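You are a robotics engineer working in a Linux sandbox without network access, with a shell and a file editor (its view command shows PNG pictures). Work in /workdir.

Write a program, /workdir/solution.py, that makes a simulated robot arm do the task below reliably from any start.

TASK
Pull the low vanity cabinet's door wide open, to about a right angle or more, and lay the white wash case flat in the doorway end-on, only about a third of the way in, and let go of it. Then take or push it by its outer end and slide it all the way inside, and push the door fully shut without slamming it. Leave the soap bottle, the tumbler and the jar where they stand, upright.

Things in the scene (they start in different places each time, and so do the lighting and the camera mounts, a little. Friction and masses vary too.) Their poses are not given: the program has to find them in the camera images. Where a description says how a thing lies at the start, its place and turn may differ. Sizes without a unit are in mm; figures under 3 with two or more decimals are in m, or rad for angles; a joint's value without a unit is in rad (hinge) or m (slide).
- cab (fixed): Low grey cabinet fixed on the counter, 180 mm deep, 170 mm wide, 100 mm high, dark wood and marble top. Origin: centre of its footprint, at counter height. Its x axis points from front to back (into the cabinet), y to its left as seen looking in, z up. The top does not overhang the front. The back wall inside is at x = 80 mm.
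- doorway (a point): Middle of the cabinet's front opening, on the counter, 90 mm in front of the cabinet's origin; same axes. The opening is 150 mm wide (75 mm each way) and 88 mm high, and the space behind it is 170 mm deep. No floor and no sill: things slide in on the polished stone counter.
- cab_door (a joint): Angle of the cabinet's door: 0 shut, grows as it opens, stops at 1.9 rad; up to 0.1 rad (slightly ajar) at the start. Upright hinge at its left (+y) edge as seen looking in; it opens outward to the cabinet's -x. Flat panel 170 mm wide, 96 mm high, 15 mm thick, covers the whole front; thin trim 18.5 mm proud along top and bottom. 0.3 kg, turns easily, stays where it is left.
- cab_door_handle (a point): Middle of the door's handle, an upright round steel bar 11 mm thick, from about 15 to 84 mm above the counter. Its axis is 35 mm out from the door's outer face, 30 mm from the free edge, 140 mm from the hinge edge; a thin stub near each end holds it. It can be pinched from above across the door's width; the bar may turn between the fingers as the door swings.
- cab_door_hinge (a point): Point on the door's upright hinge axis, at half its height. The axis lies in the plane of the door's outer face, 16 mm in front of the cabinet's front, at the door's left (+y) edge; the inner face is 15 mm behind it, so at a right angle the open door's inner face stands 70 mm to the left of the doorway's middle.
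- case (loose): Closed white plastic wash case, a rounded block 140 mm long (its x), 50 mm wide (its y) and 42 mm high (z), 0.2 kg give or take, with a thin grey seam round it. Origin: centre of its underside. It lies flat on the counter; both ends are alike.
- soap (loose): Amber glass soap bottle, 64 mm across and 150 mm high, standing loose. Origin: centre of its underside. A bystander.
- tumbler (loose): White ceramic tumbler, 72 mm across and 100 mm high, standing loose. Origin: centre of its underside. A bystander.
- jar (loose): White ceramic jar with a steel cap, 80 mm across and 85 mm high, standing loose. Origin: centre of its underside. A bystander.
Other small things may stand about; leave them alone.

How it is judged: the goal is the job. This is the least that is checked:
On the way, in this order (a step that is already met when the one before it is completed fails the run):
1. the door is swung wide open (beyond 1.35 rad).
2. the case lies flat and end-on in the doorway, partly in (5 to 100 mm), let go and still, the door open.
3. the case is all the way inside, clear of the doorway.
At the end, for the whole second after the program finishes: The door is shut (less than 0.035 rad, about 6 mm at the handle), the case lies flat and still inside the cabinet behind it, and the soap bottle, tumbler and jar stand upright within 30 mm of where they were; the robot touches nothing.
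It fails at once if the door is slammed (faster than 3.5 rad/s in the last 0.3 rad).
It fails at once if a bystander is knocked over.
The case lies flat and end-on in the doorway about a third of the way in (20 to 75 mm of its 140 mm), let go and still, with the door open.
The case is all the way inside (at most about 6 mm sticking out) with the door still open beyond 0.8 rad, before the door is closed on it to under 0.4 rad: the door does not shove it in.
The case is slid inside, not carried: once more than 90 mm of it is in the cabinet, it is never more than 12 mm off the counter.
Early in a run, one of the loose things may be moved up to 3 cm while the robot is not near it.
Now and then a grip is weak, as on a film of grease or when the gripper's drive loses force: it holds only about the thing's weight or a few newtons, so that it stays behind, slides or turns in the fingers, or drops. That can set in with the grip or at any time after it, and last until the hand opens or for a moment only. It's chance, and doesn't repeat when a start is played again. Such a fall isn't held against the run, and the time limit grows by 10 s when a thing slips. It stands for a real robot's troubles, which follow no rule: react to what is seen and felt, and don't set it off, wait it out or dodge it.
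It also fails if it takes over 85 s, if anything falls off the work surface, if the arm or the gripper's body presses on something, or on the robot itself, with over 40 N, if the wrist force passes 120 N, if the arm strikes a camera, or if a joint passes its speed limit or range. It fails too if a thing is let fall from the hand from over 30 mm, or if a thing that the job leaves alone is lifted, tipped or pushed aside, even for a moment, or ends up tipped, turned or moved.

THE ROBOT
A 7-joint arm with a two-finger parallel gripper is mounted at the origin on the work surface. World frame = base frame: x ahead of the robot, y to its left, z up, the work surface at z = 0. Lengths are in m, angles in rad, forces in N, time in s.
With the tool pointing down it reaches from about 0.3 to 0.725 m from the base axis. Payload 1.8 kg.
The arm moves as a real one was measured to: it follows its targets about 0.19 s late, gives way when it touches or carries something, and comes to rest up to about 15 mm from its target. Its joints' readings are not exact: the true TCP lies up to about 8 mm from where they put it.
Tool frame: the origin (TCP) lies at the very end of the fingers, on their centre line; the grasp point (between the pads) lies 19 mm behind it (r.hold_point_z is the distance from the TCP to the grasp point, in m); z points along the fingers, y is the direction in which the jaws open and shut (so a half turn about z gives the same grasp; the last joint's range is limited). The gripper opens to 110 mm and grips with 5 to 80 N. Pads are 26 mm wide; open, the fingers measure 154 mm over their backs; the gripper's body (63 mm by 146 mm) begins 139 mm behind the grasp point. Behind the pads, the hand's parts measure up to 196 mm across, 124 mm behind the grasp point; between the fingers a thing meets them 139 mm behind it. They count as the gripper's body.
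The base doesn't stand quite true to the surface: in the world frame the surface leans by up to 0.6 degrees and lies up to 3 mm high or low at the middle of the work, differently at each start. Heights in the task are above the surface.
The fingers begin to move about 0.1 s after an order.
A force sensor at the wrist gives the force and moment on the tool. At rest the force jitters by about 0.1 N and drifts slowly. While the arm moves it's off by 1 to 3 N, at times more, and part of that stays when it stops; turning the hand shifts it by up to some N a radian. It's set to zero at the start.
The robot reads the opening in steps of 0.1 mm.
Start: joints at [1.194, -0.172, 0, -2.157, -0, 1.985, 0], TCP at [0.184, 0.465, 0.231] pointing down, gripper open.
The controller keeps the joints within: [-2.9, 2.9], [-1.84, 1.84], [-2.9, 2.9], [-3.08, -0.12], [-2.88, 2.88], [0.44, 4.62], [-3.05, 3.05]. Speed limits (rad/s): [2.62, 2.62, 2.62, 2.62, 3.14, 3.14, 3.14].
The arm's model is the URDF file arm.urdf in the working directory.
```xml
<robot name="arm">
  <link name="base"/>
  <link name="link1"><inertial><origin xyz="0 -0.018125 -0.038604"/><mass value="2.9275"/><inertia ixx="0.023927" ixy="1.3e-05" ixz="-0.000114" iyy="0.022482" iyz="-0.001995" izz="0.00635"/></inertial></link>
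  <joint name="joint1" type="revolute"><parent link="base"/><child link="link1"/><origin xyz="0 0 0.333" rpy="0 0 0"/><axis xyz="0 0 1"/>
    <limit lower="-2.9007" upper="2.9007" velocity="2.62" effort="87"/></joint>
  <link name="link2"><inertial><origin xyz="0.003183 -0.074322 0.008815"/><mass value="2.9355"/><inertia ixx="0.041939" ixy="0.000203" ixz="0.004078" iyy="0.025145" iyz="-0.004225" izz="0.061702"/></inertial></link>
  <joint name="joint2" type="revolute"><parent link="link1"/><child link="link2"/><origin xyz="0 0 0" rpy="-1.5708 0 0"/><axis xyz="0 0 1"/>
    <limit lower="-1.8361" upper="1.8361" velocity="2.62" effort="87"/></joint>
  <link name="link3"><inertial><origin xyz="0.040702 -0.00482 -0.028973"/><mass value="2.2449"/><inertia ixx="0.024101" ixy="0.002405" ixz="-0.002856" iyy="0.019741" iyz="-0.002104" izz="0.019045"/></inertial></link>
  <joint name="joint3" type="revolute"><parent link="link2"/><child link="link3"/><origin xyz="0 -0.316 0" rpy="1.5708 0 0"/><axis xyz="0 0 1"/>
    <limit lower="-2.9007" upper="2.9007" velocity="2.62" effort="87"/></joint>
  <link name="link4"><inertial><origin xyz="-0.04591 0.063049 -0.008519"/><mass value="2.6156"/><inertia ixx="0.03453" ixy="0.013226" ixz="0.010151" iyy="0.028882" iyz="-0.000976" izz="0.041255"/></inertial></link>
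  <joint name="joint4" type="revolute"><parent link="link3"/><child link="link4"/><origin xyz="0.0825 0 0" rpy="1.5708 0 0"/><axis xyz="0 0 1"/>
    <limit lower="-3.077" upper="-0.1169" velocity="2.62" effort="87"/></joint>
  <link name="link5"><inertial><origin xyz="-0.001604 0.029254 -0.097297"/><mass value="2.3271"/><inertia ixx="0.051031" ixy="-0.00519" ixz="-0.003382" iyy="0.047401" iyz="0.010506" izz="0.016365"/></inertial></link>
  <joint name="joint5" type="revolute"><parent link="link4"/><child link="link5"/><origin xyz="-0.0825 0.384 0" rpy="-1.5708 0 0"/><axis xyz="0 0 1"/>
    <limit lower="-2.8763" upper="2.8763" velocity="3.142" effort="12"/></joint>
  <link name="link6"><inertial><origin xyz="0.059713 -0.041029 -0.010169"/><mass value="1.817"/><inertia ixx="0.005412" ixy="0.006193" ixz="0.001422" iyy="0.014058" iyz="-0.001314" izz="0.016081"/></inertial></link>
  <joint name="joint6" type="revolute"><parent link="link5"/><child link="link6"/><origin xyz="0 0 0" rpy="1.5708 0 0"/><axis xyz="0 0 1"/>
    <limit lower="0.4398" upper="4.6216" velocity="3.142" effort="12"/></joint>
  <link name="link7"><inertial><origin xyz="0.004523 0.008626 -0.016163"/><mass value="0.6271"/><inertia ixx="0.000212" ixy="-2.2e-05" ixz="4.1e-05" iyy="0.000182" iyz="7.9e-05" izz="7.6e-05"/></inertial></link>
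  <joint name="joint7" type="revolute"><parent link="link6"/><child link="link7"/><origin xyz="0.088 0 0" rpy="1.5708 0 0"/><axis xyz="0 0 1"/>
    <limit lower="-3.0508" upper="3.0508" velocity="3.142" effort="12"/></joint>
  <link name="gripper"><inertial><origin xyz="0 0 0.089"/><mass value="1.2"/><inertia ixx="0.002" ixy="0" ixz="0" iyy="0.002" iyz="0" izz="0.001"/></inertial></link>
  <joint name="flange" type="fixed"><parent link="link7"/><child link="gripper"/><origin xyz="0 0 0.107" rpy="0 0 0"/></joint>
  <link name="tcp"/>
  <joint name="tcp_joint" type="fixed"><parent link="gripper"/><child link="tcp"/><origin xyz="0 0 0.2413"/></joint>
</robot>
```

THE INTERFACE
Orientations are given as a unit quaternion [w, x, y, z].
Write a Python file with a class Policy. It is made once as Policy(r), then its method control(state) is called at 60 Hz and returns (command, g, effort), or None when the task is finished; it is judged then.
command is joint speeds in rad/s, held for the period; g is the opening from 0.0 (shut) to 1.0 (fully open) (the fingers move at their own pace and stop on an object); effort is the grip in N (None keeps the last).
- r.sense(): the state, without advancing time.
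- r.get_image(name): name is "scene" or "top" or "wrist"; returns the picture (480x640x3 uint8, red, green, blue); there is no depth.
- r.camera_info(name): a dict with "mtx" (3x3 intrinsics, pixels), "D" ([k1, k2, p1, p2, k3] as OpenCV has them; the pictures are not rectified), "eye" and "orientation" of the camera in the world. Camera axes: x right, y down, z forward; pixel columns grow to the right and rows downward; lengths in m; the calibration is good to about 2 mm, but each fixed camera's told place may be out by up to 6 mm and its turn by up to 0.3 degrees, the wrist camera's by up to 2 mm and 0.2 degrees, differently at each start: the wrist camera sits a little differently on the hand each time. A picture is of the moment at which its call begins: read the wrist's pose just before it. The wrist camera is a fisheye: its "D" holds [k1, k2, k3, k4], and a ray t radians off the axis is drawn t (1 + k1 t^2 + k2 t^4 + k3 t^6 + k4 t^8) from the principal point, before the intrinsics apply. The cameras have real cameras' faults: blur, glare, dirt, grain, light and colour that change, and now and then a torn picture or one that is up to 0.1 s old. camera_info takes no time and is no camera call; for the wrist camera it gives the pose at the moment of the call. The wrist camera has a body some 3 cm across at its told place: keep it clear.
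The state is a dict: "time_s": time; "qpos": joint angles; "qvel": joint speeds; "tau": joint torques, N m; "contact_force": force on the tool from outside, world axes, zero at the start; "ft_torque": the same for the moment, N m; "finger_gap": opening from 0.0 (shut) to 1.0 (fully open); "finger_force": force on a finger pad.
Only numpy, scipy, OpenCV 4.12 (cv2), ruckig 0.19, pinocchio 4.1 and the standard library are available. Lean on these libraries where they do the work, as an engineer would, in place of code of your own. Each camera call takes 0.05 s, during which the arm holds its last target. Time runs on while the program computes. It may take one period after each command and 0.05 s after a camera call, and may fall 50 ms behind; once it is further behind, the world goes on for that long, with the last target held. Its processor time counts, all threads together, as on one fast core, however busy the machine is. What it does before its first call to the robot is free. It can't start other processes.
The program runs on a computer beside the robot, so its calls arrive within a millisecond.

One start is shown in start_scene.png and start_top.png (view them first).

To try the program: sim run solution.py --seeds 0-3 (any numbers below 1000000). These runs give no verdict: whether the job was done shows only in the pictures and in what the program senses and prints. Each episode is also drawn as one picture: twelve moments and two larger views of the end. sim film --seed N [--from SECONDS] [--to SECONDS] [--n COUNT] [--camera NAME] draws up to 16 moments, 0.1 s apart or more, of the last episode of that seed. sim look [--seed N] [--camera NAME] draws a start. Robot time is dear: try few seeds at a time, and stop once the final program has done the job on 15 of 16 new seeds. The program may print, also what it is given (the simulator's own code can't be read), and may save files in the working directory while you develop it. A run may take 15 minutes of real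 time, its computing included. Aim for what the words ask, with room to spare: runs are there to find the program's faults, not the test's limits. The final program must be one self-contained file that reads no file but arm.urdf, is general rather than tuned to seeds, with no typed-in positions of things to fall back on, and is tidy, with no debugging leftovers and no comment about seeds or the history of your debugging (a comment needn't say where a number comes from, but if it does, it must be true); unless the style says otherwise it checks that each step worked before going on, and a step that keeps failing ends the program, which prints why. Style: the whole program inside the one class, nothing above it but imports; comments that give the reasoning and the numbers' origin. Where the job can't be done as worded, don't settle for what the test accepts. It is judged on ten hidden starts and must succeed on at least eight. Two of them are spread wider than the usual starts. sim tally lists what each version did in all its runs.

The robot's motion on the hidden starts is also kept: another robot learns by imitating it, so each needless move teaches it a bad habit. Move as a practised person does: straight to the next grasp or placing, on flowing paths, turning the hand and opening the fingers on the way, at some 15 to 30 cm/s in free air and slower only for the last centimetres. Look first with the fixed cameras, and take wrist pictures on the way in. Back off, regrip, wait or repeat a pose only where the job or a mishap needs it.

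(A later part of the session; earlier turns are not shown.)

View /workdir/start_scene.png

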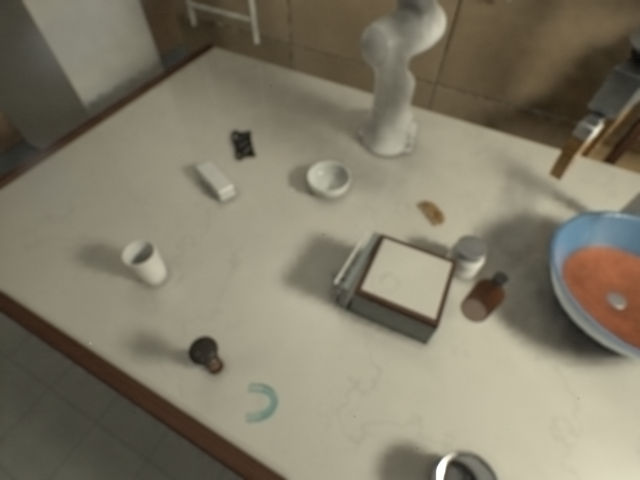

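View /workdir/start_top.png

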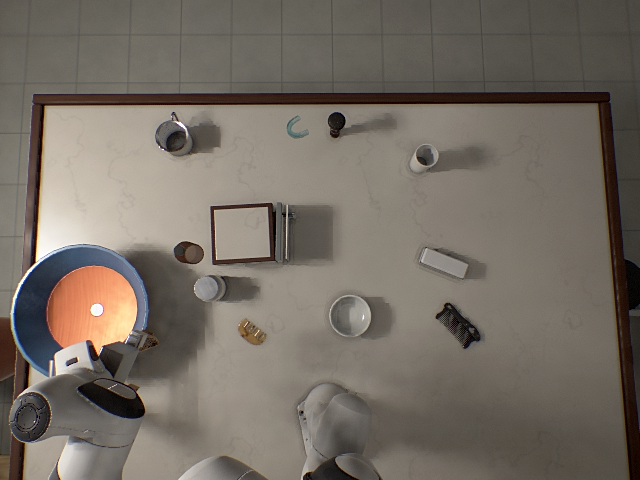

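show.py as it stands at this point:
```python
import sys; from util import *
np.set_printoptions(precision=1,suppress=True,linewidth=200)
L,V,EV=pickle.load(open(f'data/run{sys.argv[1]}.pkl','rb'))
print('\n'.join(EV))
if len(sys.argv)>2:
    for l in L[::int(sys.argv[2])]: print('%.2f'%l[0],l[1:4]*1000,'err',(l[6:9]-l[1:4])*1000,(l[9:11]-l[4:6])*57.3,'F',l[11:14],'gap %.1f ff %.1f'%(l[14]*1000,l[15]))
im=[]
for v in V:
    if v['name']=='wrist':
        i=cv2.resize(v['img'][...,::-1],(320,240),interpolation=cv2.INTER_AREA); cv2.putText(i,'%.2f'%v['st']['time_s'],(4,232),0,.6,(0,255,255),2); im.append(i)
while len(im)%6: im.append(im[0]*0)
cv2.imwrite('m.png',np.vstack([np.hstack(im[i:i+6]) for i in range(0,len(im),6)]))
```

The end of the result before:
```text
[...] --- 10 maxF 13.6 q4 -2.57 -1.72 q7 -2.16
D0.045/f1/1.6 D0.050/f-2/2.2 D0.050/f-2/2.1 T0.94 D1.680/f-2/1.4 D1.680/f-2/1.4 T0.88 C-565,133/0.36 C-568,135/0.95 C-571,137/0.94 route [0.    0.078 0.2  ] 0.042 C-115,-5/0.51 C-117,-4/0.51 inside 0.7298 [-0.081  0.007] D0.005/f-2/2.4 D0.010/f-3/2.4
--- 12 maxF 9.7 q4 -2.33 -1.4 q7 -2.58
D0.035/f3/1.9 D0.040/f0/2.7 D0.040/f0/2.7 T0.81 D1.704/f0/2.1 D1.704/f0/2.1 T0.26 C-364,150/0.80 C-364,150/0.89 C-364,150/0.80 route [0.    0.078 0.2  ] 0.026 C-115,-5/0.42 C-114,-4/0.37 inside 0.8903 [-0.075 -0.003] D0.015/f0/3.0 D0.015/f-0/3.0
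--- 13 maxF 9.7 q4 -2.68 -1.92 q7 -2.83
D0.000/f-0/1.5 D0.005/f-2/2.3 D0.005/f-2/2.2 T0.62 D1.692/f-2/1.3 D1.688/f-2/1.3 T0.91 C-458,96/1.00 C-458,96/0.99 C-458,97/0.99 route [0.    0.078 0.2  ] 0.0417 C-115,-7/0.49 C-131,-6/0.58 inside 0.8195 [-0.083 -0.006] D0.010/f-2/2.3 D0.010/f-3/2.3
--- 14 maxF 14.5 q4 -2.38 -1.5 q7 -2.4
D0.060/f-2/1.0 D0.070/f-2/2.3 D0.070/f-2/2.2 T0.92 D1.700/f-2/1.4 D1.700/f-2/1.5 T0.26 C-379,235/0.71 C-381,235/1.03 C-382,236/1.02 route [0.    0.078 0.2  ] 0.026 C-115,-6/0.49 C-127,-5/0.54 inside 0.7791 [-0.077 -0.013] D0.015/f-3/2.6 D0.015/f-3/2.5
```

```bash
cd /workdir; python3 show.py 3 3 | awk '(!/err/ && $1>7 && $1<20)|| ($1>10 && $1<11.3)'; python3 show.py 13 3 | awk '($1>12.5 && $1<17)'; sim film --seed 3 --from 9.8 --to 12.5 --n 8
```

View /workdir/pics/film_43_9.png

View /workdir/m.png

```text
7.13 cab [ 0.6383  0.1153  1.6898 -0.0032  1.6853] z 0.051 sc 1.597
7.33 cab [ 0.6383  0.1153  1.6898 -0.0032  1.6853] z 0.0523 sc 1.5684
7.47 tumbler [ 0.7201 -0.2202] cab [0.6383 0.1153 1.6898] 1.6853 case [ 0.5035 -0.2732  1.44  ]
7.47 topcase [ 0.5035 -0.2732  1.44  ] 0.3007
7.47 >> _pick_case
8.63 case [ 0.504  -0.2692  1.44  ] [-0.3659  0.179 ] z 0.1266 sc 0.7815
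8.83 case [ 0.5109 -0.2701  1.46  ] [-0.3667  0.1756] z 0.1266 sc 0.8954
9.03 case [ 0.5092 -0.2719  1.45  ] [-0.3674  0.1739] z 0.1146 sc 0.9262
9.73 >> _grip
10.27 >> _carry_case
10.27 route [0.    0.078 0.2  ] None
10.70 >> _get_clear
15.48 tumbler [ 0.7208 -0.2212] cab [0.6383 0.1153 1.6898] 1.715 case [ 0.5088 -0.2693  1.4555]
15.78 tumbler [ 0.7208 -0.2212] cab [0.6383 0.1153 1.6898] 1.715 case [ 0.4871 -0.2689  1.39  ]
15.78 topcase [ 0.4871 -0.2689  1.39  ] 0.8901
15.78 >> _pick_case
18.69 case [ 0.4958 -0.264   1.4   ] [-0.3597  0.1865] z 0.148 sc 0.4599
18.89 case [ 0.4945 -0.2658  1.4   ] [-0.3606  0.1873] z 0.1321 sc 0.901
19.09 case [ 0.4953 -0.27    1.42  ] [-0.3615  0.1872] z 0.11 sc 0.8976
19.76 >> _grip
10.05 [ 509.6 -271.4   14.6] err [-0.3  1.4 -0.6] [0.1 0.1] F [-0.6  0.7 -0.7] gap 78.0 ff 0.0
10.10 [ 509.3 -271.1   13.9] err [-0.1  1.  -0. ] [0.1 0.1] F [-0.3  0.4 -0.5] gap 76.4 ff 0.0
10.15 [ 509.3 -271.    13.7] err [-0.1  0.9  0.1] [0.  0.1] F [-0.4  0.1 -0.3] gap 63.8 ff 0.0
10.20 [ 509.1 -270.8   13.7] err [0.1 0.7 0.2] [0.  0.1] F [ 3.5 -0.5  0.7] gap 48.2 ff 30.4
10.25 [ 509.4 -270.8   13.7] err [-0.1  0.7  0.1] [0.  0.1] F [-0.7 -0.5  0.2] gap 48.2 ff 29.9
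10.30 [ 509.4 -270.7   13.7] err [-0.2  0.6  0.2] [0.  0.1] F [-0.2 -0.3 -0.6] gap 48.2 ff 29.9
10.35 [ 509.4 -270.7   13.7] err [-0.2  0.6  0.6] [0.  0.1] F [-0.3 -0.3 -0.4] gap 48.2 ff 29.9
10.40 [ 509.4 -270.7   13.8] err [-0.2  0.6  2.1] [0.  0.1] F [-0.3 -0.2 -0.7] gap 48.5 ff 19.8
10.45 [ 509.2 -270.4   14.3] err [-0.   0.3  4.7] [0. 0.] F [-0.2 -0.3 -2. ] gap 48.9 ff 14.2
10.50 [ 508.6 -269.9   15.9] err [ 0.6 -0.2  8.1] [-0.1  0. ] F [-0.7 -0.1 -2.1] gap 48.9 ff 13.6
10.55 [ 508.2 -269.7   19.7] err [ 1.  -0.4 11.3] [-0.3  0. ] F [-0.6  0.4 -2.7] gap 48.7 ff 13.6
10.60 [ 508.3 -269.5   26.1] err [ 0.9 -0.6 13.3] [-0.4  0. ] F [-0.7 -0.3 -2.9] gap 48.3 ff 13.5
10.65 [ 508.5 -269.3   34.9] err [ 0.7 -0.8 13.8] [-0.3 -0. ] F [-1.5  0.2 -3.2] gap 47.2 ff 13.5
10.70 [ 509.6 -269.7   45.3] err [-0.  0.  0.] [-0. -0.] F [-0.5  0.  -0.6] gap 29.0 ff 0.0
10.75 [ 510.7 -270.3   56.3] err [ -1.    0.6 -10.9] [-0.1  0.1] F [ 0.5  0.7 -0.5] gap 10.0 ff 0.0
10.80 [ 510.2 -270.2   66.1] err [ -0.5   0.5 -20. ] [-0.2  0.1] F [-1.3  0.5  3.8] gap 3.6 ff 0.0
10.85 [ 511.  -270.6   70.2] err [ -1.3   0.9 -22. ] [-0.3  0.2] F [0.5 0.1 6.7] gap 1.3 ff 0.0
10.90 [ 509.8 -269.9   66.9] err [ -0.2   0.3 -14.8] [-0.2  0.2] F [ 0.2 -1.1  2.4] gap 0.4 ff 0.0
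10.95 [ 506.6 -267.7   60.9] err [ 3.1 -1.9 -2.6] [-0.1 -0.1] F [-1.   0.9 -2.4] gap 0.4 ff 0.0
11.00 [ 505.2 -266.8   57.4] err [ 4.4 -2.9  8.7] [-0.1 -0.3] F [-0.6  0.4 -4.4] gap 0.4 ff 0.0
11.05 [ 506.5 -267.6   59.2] err [ 3.1 -2.1 16.2] [-0.1 -0.2] F [-0.9  0.4 -3.5] gap 0.4 ff 0.0
11.10 [ 508.9 -268.7   65.8] err [ 0.7 -1.  19.4] [-0.2 -0.1] F [ 0.2 -0.3 -2.5] gap 0.4 ff 0.0
11.15 [ 509.8 -268.4   75.8] err [-0.2 -1.2 19.3] [-0.2 -0.2] F [ 0.3 -0.3 -1.6] gap 0.4 ff 0.0
11.20 [ 510.2 -268.1   87.1] err [-0.5 -1.6 17.5] [-0.2 -0.3] F [0.  1.4 0.2] gap 0.4 ff 0.0
11.25 [ 511.7 -268.9   98. ] err [-2.  -0.8 14.7] [-0.2 -0.1] F [-0.5  0.8  1. ] gap 0.4 ff 0.0
12.57 >> _set_down
13.05 >> _release
13.70 case [0.5507 0.0275 1.5748] [-0.1149 -0.0071] z 0.0148 sc 0.4911
13.90 case [ 0.5472 -0.0054  1.5248] [-0.1314 -0.0058] z 0.0147 sc 0.5833
13.95 >> _push_case
16.53 inside 0.8195 [-0.083 -0.006]
16.53 >> _shut_door
12.52 [548.1 -18.5  31.4] err [ 0.5 12.6 -0.1] [-0.1 -0. ] F [ 0.4 -0.9 -2.4] gap 47.9 ff 30.0
12.57 [548.6  -9.1  31.4] err [ 0.3 12.1 -0.4] [-0.1  0. ] F [ 0.7 -0.8 -3. ] gap 47.9 ff 30.0
12.62 [549.    0.1  31.3] err [ 0.1 10.8 -1.1] [-0.1  0. ] F [-0.  -0.4 -2.3] gap 47.9 ff 30.0
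12.67 [549.2   8.8  30.9] err [ 0.2  8.7 -1.9] [-0.1 -0. ] F [ 0.1 -0.3 -2.1] gap 47.9 ff 30.0
12.72 [549.3  16.4  30. ] err [ 0.2  6.2 -2.7] [-0.1 -0. ] F [-0.1  0.7 -2.1] gap 47.9 ff 30.0
12.77 [549.7  22.1  28.5] err [-0.1  3.9 -3.1] [-0.1 -0. ] F [ 0.3  1.  -2.1] gap 47.9 ff 30.0
12.82 [550.   25.9  26.3] err [-0.4  2.2 -3.1] [-0.1 -0. ] F [ 0.5  1.  -2.3] gap 47.9 ff 30.0
12.87 [550.1  27.8  23.8] err [-0.5  1.2 -2.7] [-0.1 -0. ] F [ 0.8  0.3 -1.9] gap 47.9 ff 30.0
12.92 [550.   28.2  21.3] err [-0.4  1.1 -2.2] [ 0. -0.] F [ 0.1 -0.4 -2.7] gap 47.9 ff 30.0
12.97 [550.1  28.1  19. ] err [-0.4  1.3 -1.8] [ 0.1 -0. ] F [ 0.2 -0.5 -2.6] gap 47.9 ff 30.0
13.02 [550.4  27.9  17. ] err [-0.7  1.5 -1.7] [ 0.2 -0. ] F [ 0.1 -1.5 -2.5] gap 47.9 ff 30.0
13.07 [550.6  28.1  15.7] err [-0.1 -0.1  0.2] [-0. -0.] F [-2.6 -3.   8.9] gap 48.0 ff 30.0
13.12 [551.3  28.3  16. ] err [-0.7 -0.4 -0.1] [-0. -0.] F [-0.  -1.9  0.8] gap 47.9 ff 30.0
13.17 [551.3  28.4  16. ] err [-0.8 -0.5 -0.1] [-0. -0.] F [-0.1 -1.   0.2] gap 49.6 ff 4.2
13.22 [551.3  28.4  16. ] err [-0.8 -0.5 -0.1] [-0. -0.] F [ 0.1 -1.3 -0.1] gap 62.1 ff 0.0
13.27 [551.3  28.4  16. ] err [-0.8 -0.5 -0.1] [-0. -0.] F [-0.2 -1.1 -0. ] gap 72.4 ff 0.0
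13.32 [551.3  28.4  16. ] err [-0.8 -0.8 -0.1] [-0.  0.] F [ 0.  -1.2  0. ] gap 76.1 ff 0.0
13.37 [551.3  28.3  16. ] err [-0.9 -1.8 -0.1] [-0.   0.1] F [-0.  -0.8  0. ] gap 77.3 ff 0.0
13.42 [551.3  28.1  16. ] err [-0.9 -3.9 -0.2] [0.1 0.3] F [ 0.2 -0.3 -0.3] gap 77.7 ff 0.0
13.47 [550.8  27.2  16. ] err [-0.5 -6.8 -0.2] [0.1 0.5] F [-0.3  0.6 -0.4] gap 78.0 ff 0.0
13.52 [550.4  24.5  15.9] err [-0.3 -9.2 -0.1] [0.1 0.7] F [-0.4  1.  -0.2] gap 78.0 ff 0.0
13.57 [550.8  19.2  15.8] err [ -1.  -10.1   0.1] [0.  0.9] F [-0.2  0.7 -0.4] gap 78.0 ff 0.0
13.62 [551.4  11.9  15.4] err [-1.8 -9.7  0.3] [0.1 1. ] F [ 0.4 -0.5 -1.6] gap 78.0 ff 0.0
13.67 [551.2   3.8  15.1] err [-1.8 -8.6  0.7] [0.1 1.1] F [ 1.1 -1.2 -0.7] gap 78.0 ff 0.0
13.77 [550.  -11.8  14.5] err [-1.1 -6.9  1.2] [0.1 1.1] F [ 0.9 -2.   0.2] gap 78.0 ff 0.0
13.82 [550.3 -18.5  14.4] err [-1.6 -7.2  1.3] [0.2 1.2] F [-0.  -3.3 -0.2] gap 78.0 ff 0.0
13.87 [550.2 -24.1  14.4] err [-1.8 -8.6  1.2] [0.2 1.4] F [ 0.3 -0.9  0.5] gap 78.0 ff 0.0
13.97 [548.6 -35.   15.2] err [ -0.7 -11.7   0.4] [-0.   1.1] F [-0.1 -0.2  0.1] gap 78.0 ff 0.0
14.02 [548.9 -43.3  15.3] err [ -1.2 -10.    0.3] [0.  1.2] F [ 0.7 -1.8  0.2] gap 78.0 ff 0.0
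14.07 [548.9 -51.5  15.2] err [-1.4 -7.6  0.4] [0.1 1.2] F [-0.3 -2.   0.5] gap 78.0 ff 0.0
14.12 [547.9 -57.4  15.4] err [-0.5 -6.3  0.1] [0.1 0.8] F [-0.2 -2.6  0.2] gap 78.0 ff 0.0
14.17 [546.9 -62.3  15.7] err [ 0.2 -4.6 -0.2] [0.  0.3] F [-0.2 -1.9 -0.8] gap 78.0 ff 0.0
14.22 [547.3 -67.4  15.3] err [-0.2 -1.3  0.2] [0.1 0.2] F [-0.1 -3.5 -1.1] gap 78.0 ff 0.0
14.27 [547.8 -70.4  14.9] err [-0.7  1.1  0.6] [0.1 0.3] F [ 0.3 -4.  -0.8] gap 69.0 ff 0.0
14.32 [547.3 -69.8  15. ] err [-0.2  0.2  0.5] [0.1 0. ] F [ 0.1 -2.6 -1.3] gap 52.2 ff 0.0
14.37 [546.2 -67.9  15.3] err [ 0.9 -1.6  0.2] [ 0.  -0.2] F [ 0.4 -0.9 -0.5] gap 34.3 ff 0.0
14.42 [546.2 -67.4  15.4] err [ 0.9 -1.7  0.1] [-0.  -0.2] F [ 0.3 -1.1 -0.3] gap 26.2 ff 0.0
14.47 [546.3 -67.6  15.4] err [ 0.9 -0.3  0.1] [ 0.  -0.2] F [ 0.4 -1.7 -0.6] gap 23.5 ff 0.0
14.52 [546.5 -67.7  15.3] err [0.8 2.1 0.2] [-0.  -0.1] F [ 0.5 -2.2 -0.6] gap 22.5 ff 0.0
14.57 [547.2 -67.2  15. ] err [0.1 5.1 0.5] [-0. -0.] F [ 0.7 -3.  -0.7] gap 22.2 ff 0.0
14.62 [547.6 -64.4  14.9] err [-0.1  7.1  0.6] [-0.1  0. ] F [ 1.1 -3.5 -0.7] gap 22.1 ff 0.0
14.67 [547.  -59.2  15. ] err [0.7 7.4 0.5] [-0.2 -0. ] F [ 0.1 -2.7 -0.7] gap 22.1 ff 0.0
14.72 [546.5 -53.2  15.1] err [1.3 7.2 0.4] [-0.2 -0. ] F [-0.8 -3.6 -0.7] gap 22.1 ff 1.3
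14.77 [547.2 -47.9  15.2] err [0.7 7.9 0.3] [-0.2  0.2] F [ 0.1 -1.3 -0.3] gap 21.9 ff 0.0
14.82 [547.9 -41.9  15.4] err [0.2 8.  0.1] [-0.2  0.2] F [ 0.2 -2.5 -0.4] gap 21.9 ff 0.2
14.87 [547.6 -35.5  15.7] err [ 0.6  7.5 -0.2] [-0.3  0.1] F [-0.3 -1.8 -0.9] gap 21.9 ff 0.4
14.92 [547.2 -29.7  15.7] err [ 1.2  7.7 -0.2] [-0.2  0. ] F [-0.2 -2.3 -0.5] gap 21.9 ff 0.1
14.97 [547.6 -24.6  15.5] err [ 0.9  8.7 -0. ] [-0.2  0.1] F [ 0.5 -2.8 -0.6] gap 21.9 ff 0.3
15.02 [548.3 -19.4  15.4] err [0.3 9.4 0.1] [-0.1  0.2] F [ 0.8 -2.9 -0.3] gap 21.9 ff 0.4
15.07 [548.4 -13.4  15.6] err [ 0.4  9.4 -0.1] [-0.1  0.1] F [ 0.  -3.3 -0.4] gap 21.9 ff 0.3
15.12 [548.1  -7.   15.7] err [ 0.8  9.  -0.2] [-0.1  0. ] F [-0.3 -2.3 -0.6] gap 21.9 ff 0.2
15.17 [548.4  -1.   15.6] err [ 0.6  9.  -0.2] [-0.1  0. ] F [-0.3 -1.9 -0.1] gap 21.9 ff 0.3
15.22 [549.1   4.8  15.5] err [0.1 9.3 0. ] [-0.1  0.1] F [-0.1 -3.   0.2] gap 21.9 ff 0.3
15.27 [549.3  10.9  15.5] err [-0.   9.1 -0. ] [-0.1  0.1] F [ 0.4 -2.8  0.3] gap 21.9 ff 0.3
15.32 [549.   17.3  15.7] err [ 0.4  8.6 -0.2] [-0.  0.] F [-0.1 -2.3 -0.1] gap 21.9 ff 0.3
15.37 [549.1  23.3  15.7] err [ 0.4  8.1 -0.2] [-0.  0.] F [ 0.2 -1.5  0.2] gap 21.9 ff 0.3
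15.42 [549.7  28.8  15.6] err [-0.   7.5 -0.1] [-0.   0.1] F [ 0.5 -1.5  0.4] gap 21.9 ff 0.3
15.47 [549.9  34.2  15.6] err [-0.2  6.4 -0.1] [-0.   0.1] F [ 0.7 -2.  -0.1] gap 21.9 ff 0.3
15.52 [549.6  39.1  15.7] err [ 0.2  4.9 -0.2] [-0.  0.] F [ 0.  -1.  -0.1] gap 21.9 ff 0.2
15.57 [549.6  42.9  15.7] err [ 0.3  3.9 -0.2] [-0. -0.] F [-0.5 -1.5 -0.3] gap 21.9 ff 0.2
15.62 [550.   45.5  15.6] err [-0.1  3.8 -0.1] [0. 0.] F [ 0.1 -2.2 -0.1] gap 21.9 ff 0.3
15.67 [550.4  47.6  15.5] err [-0.4  3.8 -0. ] [0.  0.1] F [ 0.3 -2.6  0.2] gap 21.9 ff 0.3
15.72 [550.3  49.6  15.5] err [-0.3  3.2  0. ] [0. 0.] F [ 0.4 -2.  -0.2] gap 21.9 ff 0.3
15.77 [550.2  51.4  15.4] err [-0.1  2.4  0.1] [ 0. -0.] F [ 0.3 -1.9  0. ] gap 21.9 ff 0.3
15.82 [550.5  52.7  15.4] err [-0.4  1.7  0.1] [0. 0.] F [ 0.1 -2.   0.1] gap 21.9 ff 0.3
15.87 [550.6  53.4  15.4] err [-0.5  1.1  0.1] [-0.  0.] F [ 0.2 -1.9  0.1] gap 21.9 ff 0.3
15.92 [550.6  53.8  15.4] err [-0.5  0.6  0.3] [-0.  0.] F [ 0.  -1.8 -0.2] gap 21.9 ff 0.3
15.97 [550.6  53.8  15.4] err [-0.5 -0.2  0.9] [-0.  0.] F [ 0.1 -2.2 -0.3] gap 20.4 ff 0.3
16.02 [550.5  53.7  15.5] err [-0.4 -1.9  2.5] [-0.  0.] F [ 0.6 -1.4 -0.5] gap 9.2 ff 0.3
16.07 [549.6  53.   16.1] err [ 0.4 -4.3  4.6] [-0.1  0. ] F [ 0.3 -0.6 -1.1] gap 3.2 ff 0.0
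16.12 [548.6  51.   18.1] err [ 1.2 -6.9  6.6] [-0.2  0. ] F [ 0.1  0.1 -1. ] gap 1.1 ff 0.0
16.17 [548.7  47.1  21.9] err [ 1.  -8.6  8. ] [-0.2 -0. ] F [ 0.5 -0.8 -2. ] gap 0.4 ff 0.0
16.22 [549.3  41.2  27.3] err [-0.  -9.1  8.6] [-0.1 -0.1] F [ 0.2 -1.2 -1.7] gap 0.4 ff 0.0
16.27 [549.5  34.1  33.8] err [-0.9 -8.6  8.9] [-0.1 -0.4] F [ 0.3 -1.7 -1.4] gap 0.4 ff 0.0
16.32 [549.   26.7  40.9] err [-1.6 -7.6  9.4] [-0.  -0.8] F [ 0.1 -2.1 -1.4] gap 0.4 ff 0.0
16.37 [548.4  19.6  48.3] err [-2.5 -6.5 10.2] [ 0.  -1.2] F [-0.2 -3.3 -1.7] gap 0.4 ff 0.0
16.42 [547.5  13.3  56. ] err [-3.7 -6.  11.3] [ 0.1 -1.5] F [-0.1 -3.  -1.9] gap 0.4 ff 0.0
16.47 [545.5   8.2  64.2] err [-4.1 -6.2 12.4] [ 0.1 -1.7] F [ 0.6 -2.3 -0.7] gap 0.4 ff 0.0
16.52 [542.3   3.8  73.1] err [-3.4 -7.2 12.8] [ 0.1 -1.9] F [-0.3 -0.5 -1. ] gap 0.4 ff 0.0
16.62 [536.8  -5.   92.2] err [-3.7 -8.6 12. ] [ 0.1 -1.9] F [-0.3 -1.  -0.4] gap 0.4 ff 0.0
16.67 [535.5  -8.7 101.6] err [-6.8 -9.7 10.6] [ 0.1 -2.1] F [1.2 0.2 1.6] gap 0.4 ff 0.0
16.72 [532.3 -13.5 109.7] err [-10.   -9.1   9.1] [ 0.1 -1.9] F [ 2.3 -0.3  0.6] gap 0.4 ff 0.0
16.77 [526.1 -19.7 116.4] err [-12.6  -6.2   6.9] [-0.  -1.4] F [ 1.8 -2.2  1.8] gap 0.4 ff 0.0
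16.82 [518.2 -24.3 121.5] err [-15.7  -4.3   4.2] [ 0.  -1.1] F [ 3.3 -2.3  1.9] gap 0.4 ff 0.0
16.87 [507.4 -26.2 124.7] err [-17.6  -4.4   1.9] [ 0.  -1.2] F [ 2.6 -0.2  1.4] gap 0.4 ff 0.0
16.92 [494.7 -28.3 125.5] err [-18.5  -3.8   1. ] [-0.1 -1. ] F [ 2.7 -1.2  2.7] gap 0.4 ff 0.0
16.97 [480.2 -31.3 124.5] err [-18.   -2.3   1.5] [-0.1 -0.7] F [ 1.7 -1.3  0.5] gap 0.4 ff 0.0
picture: /workdir/pics/part_3_3.png
```

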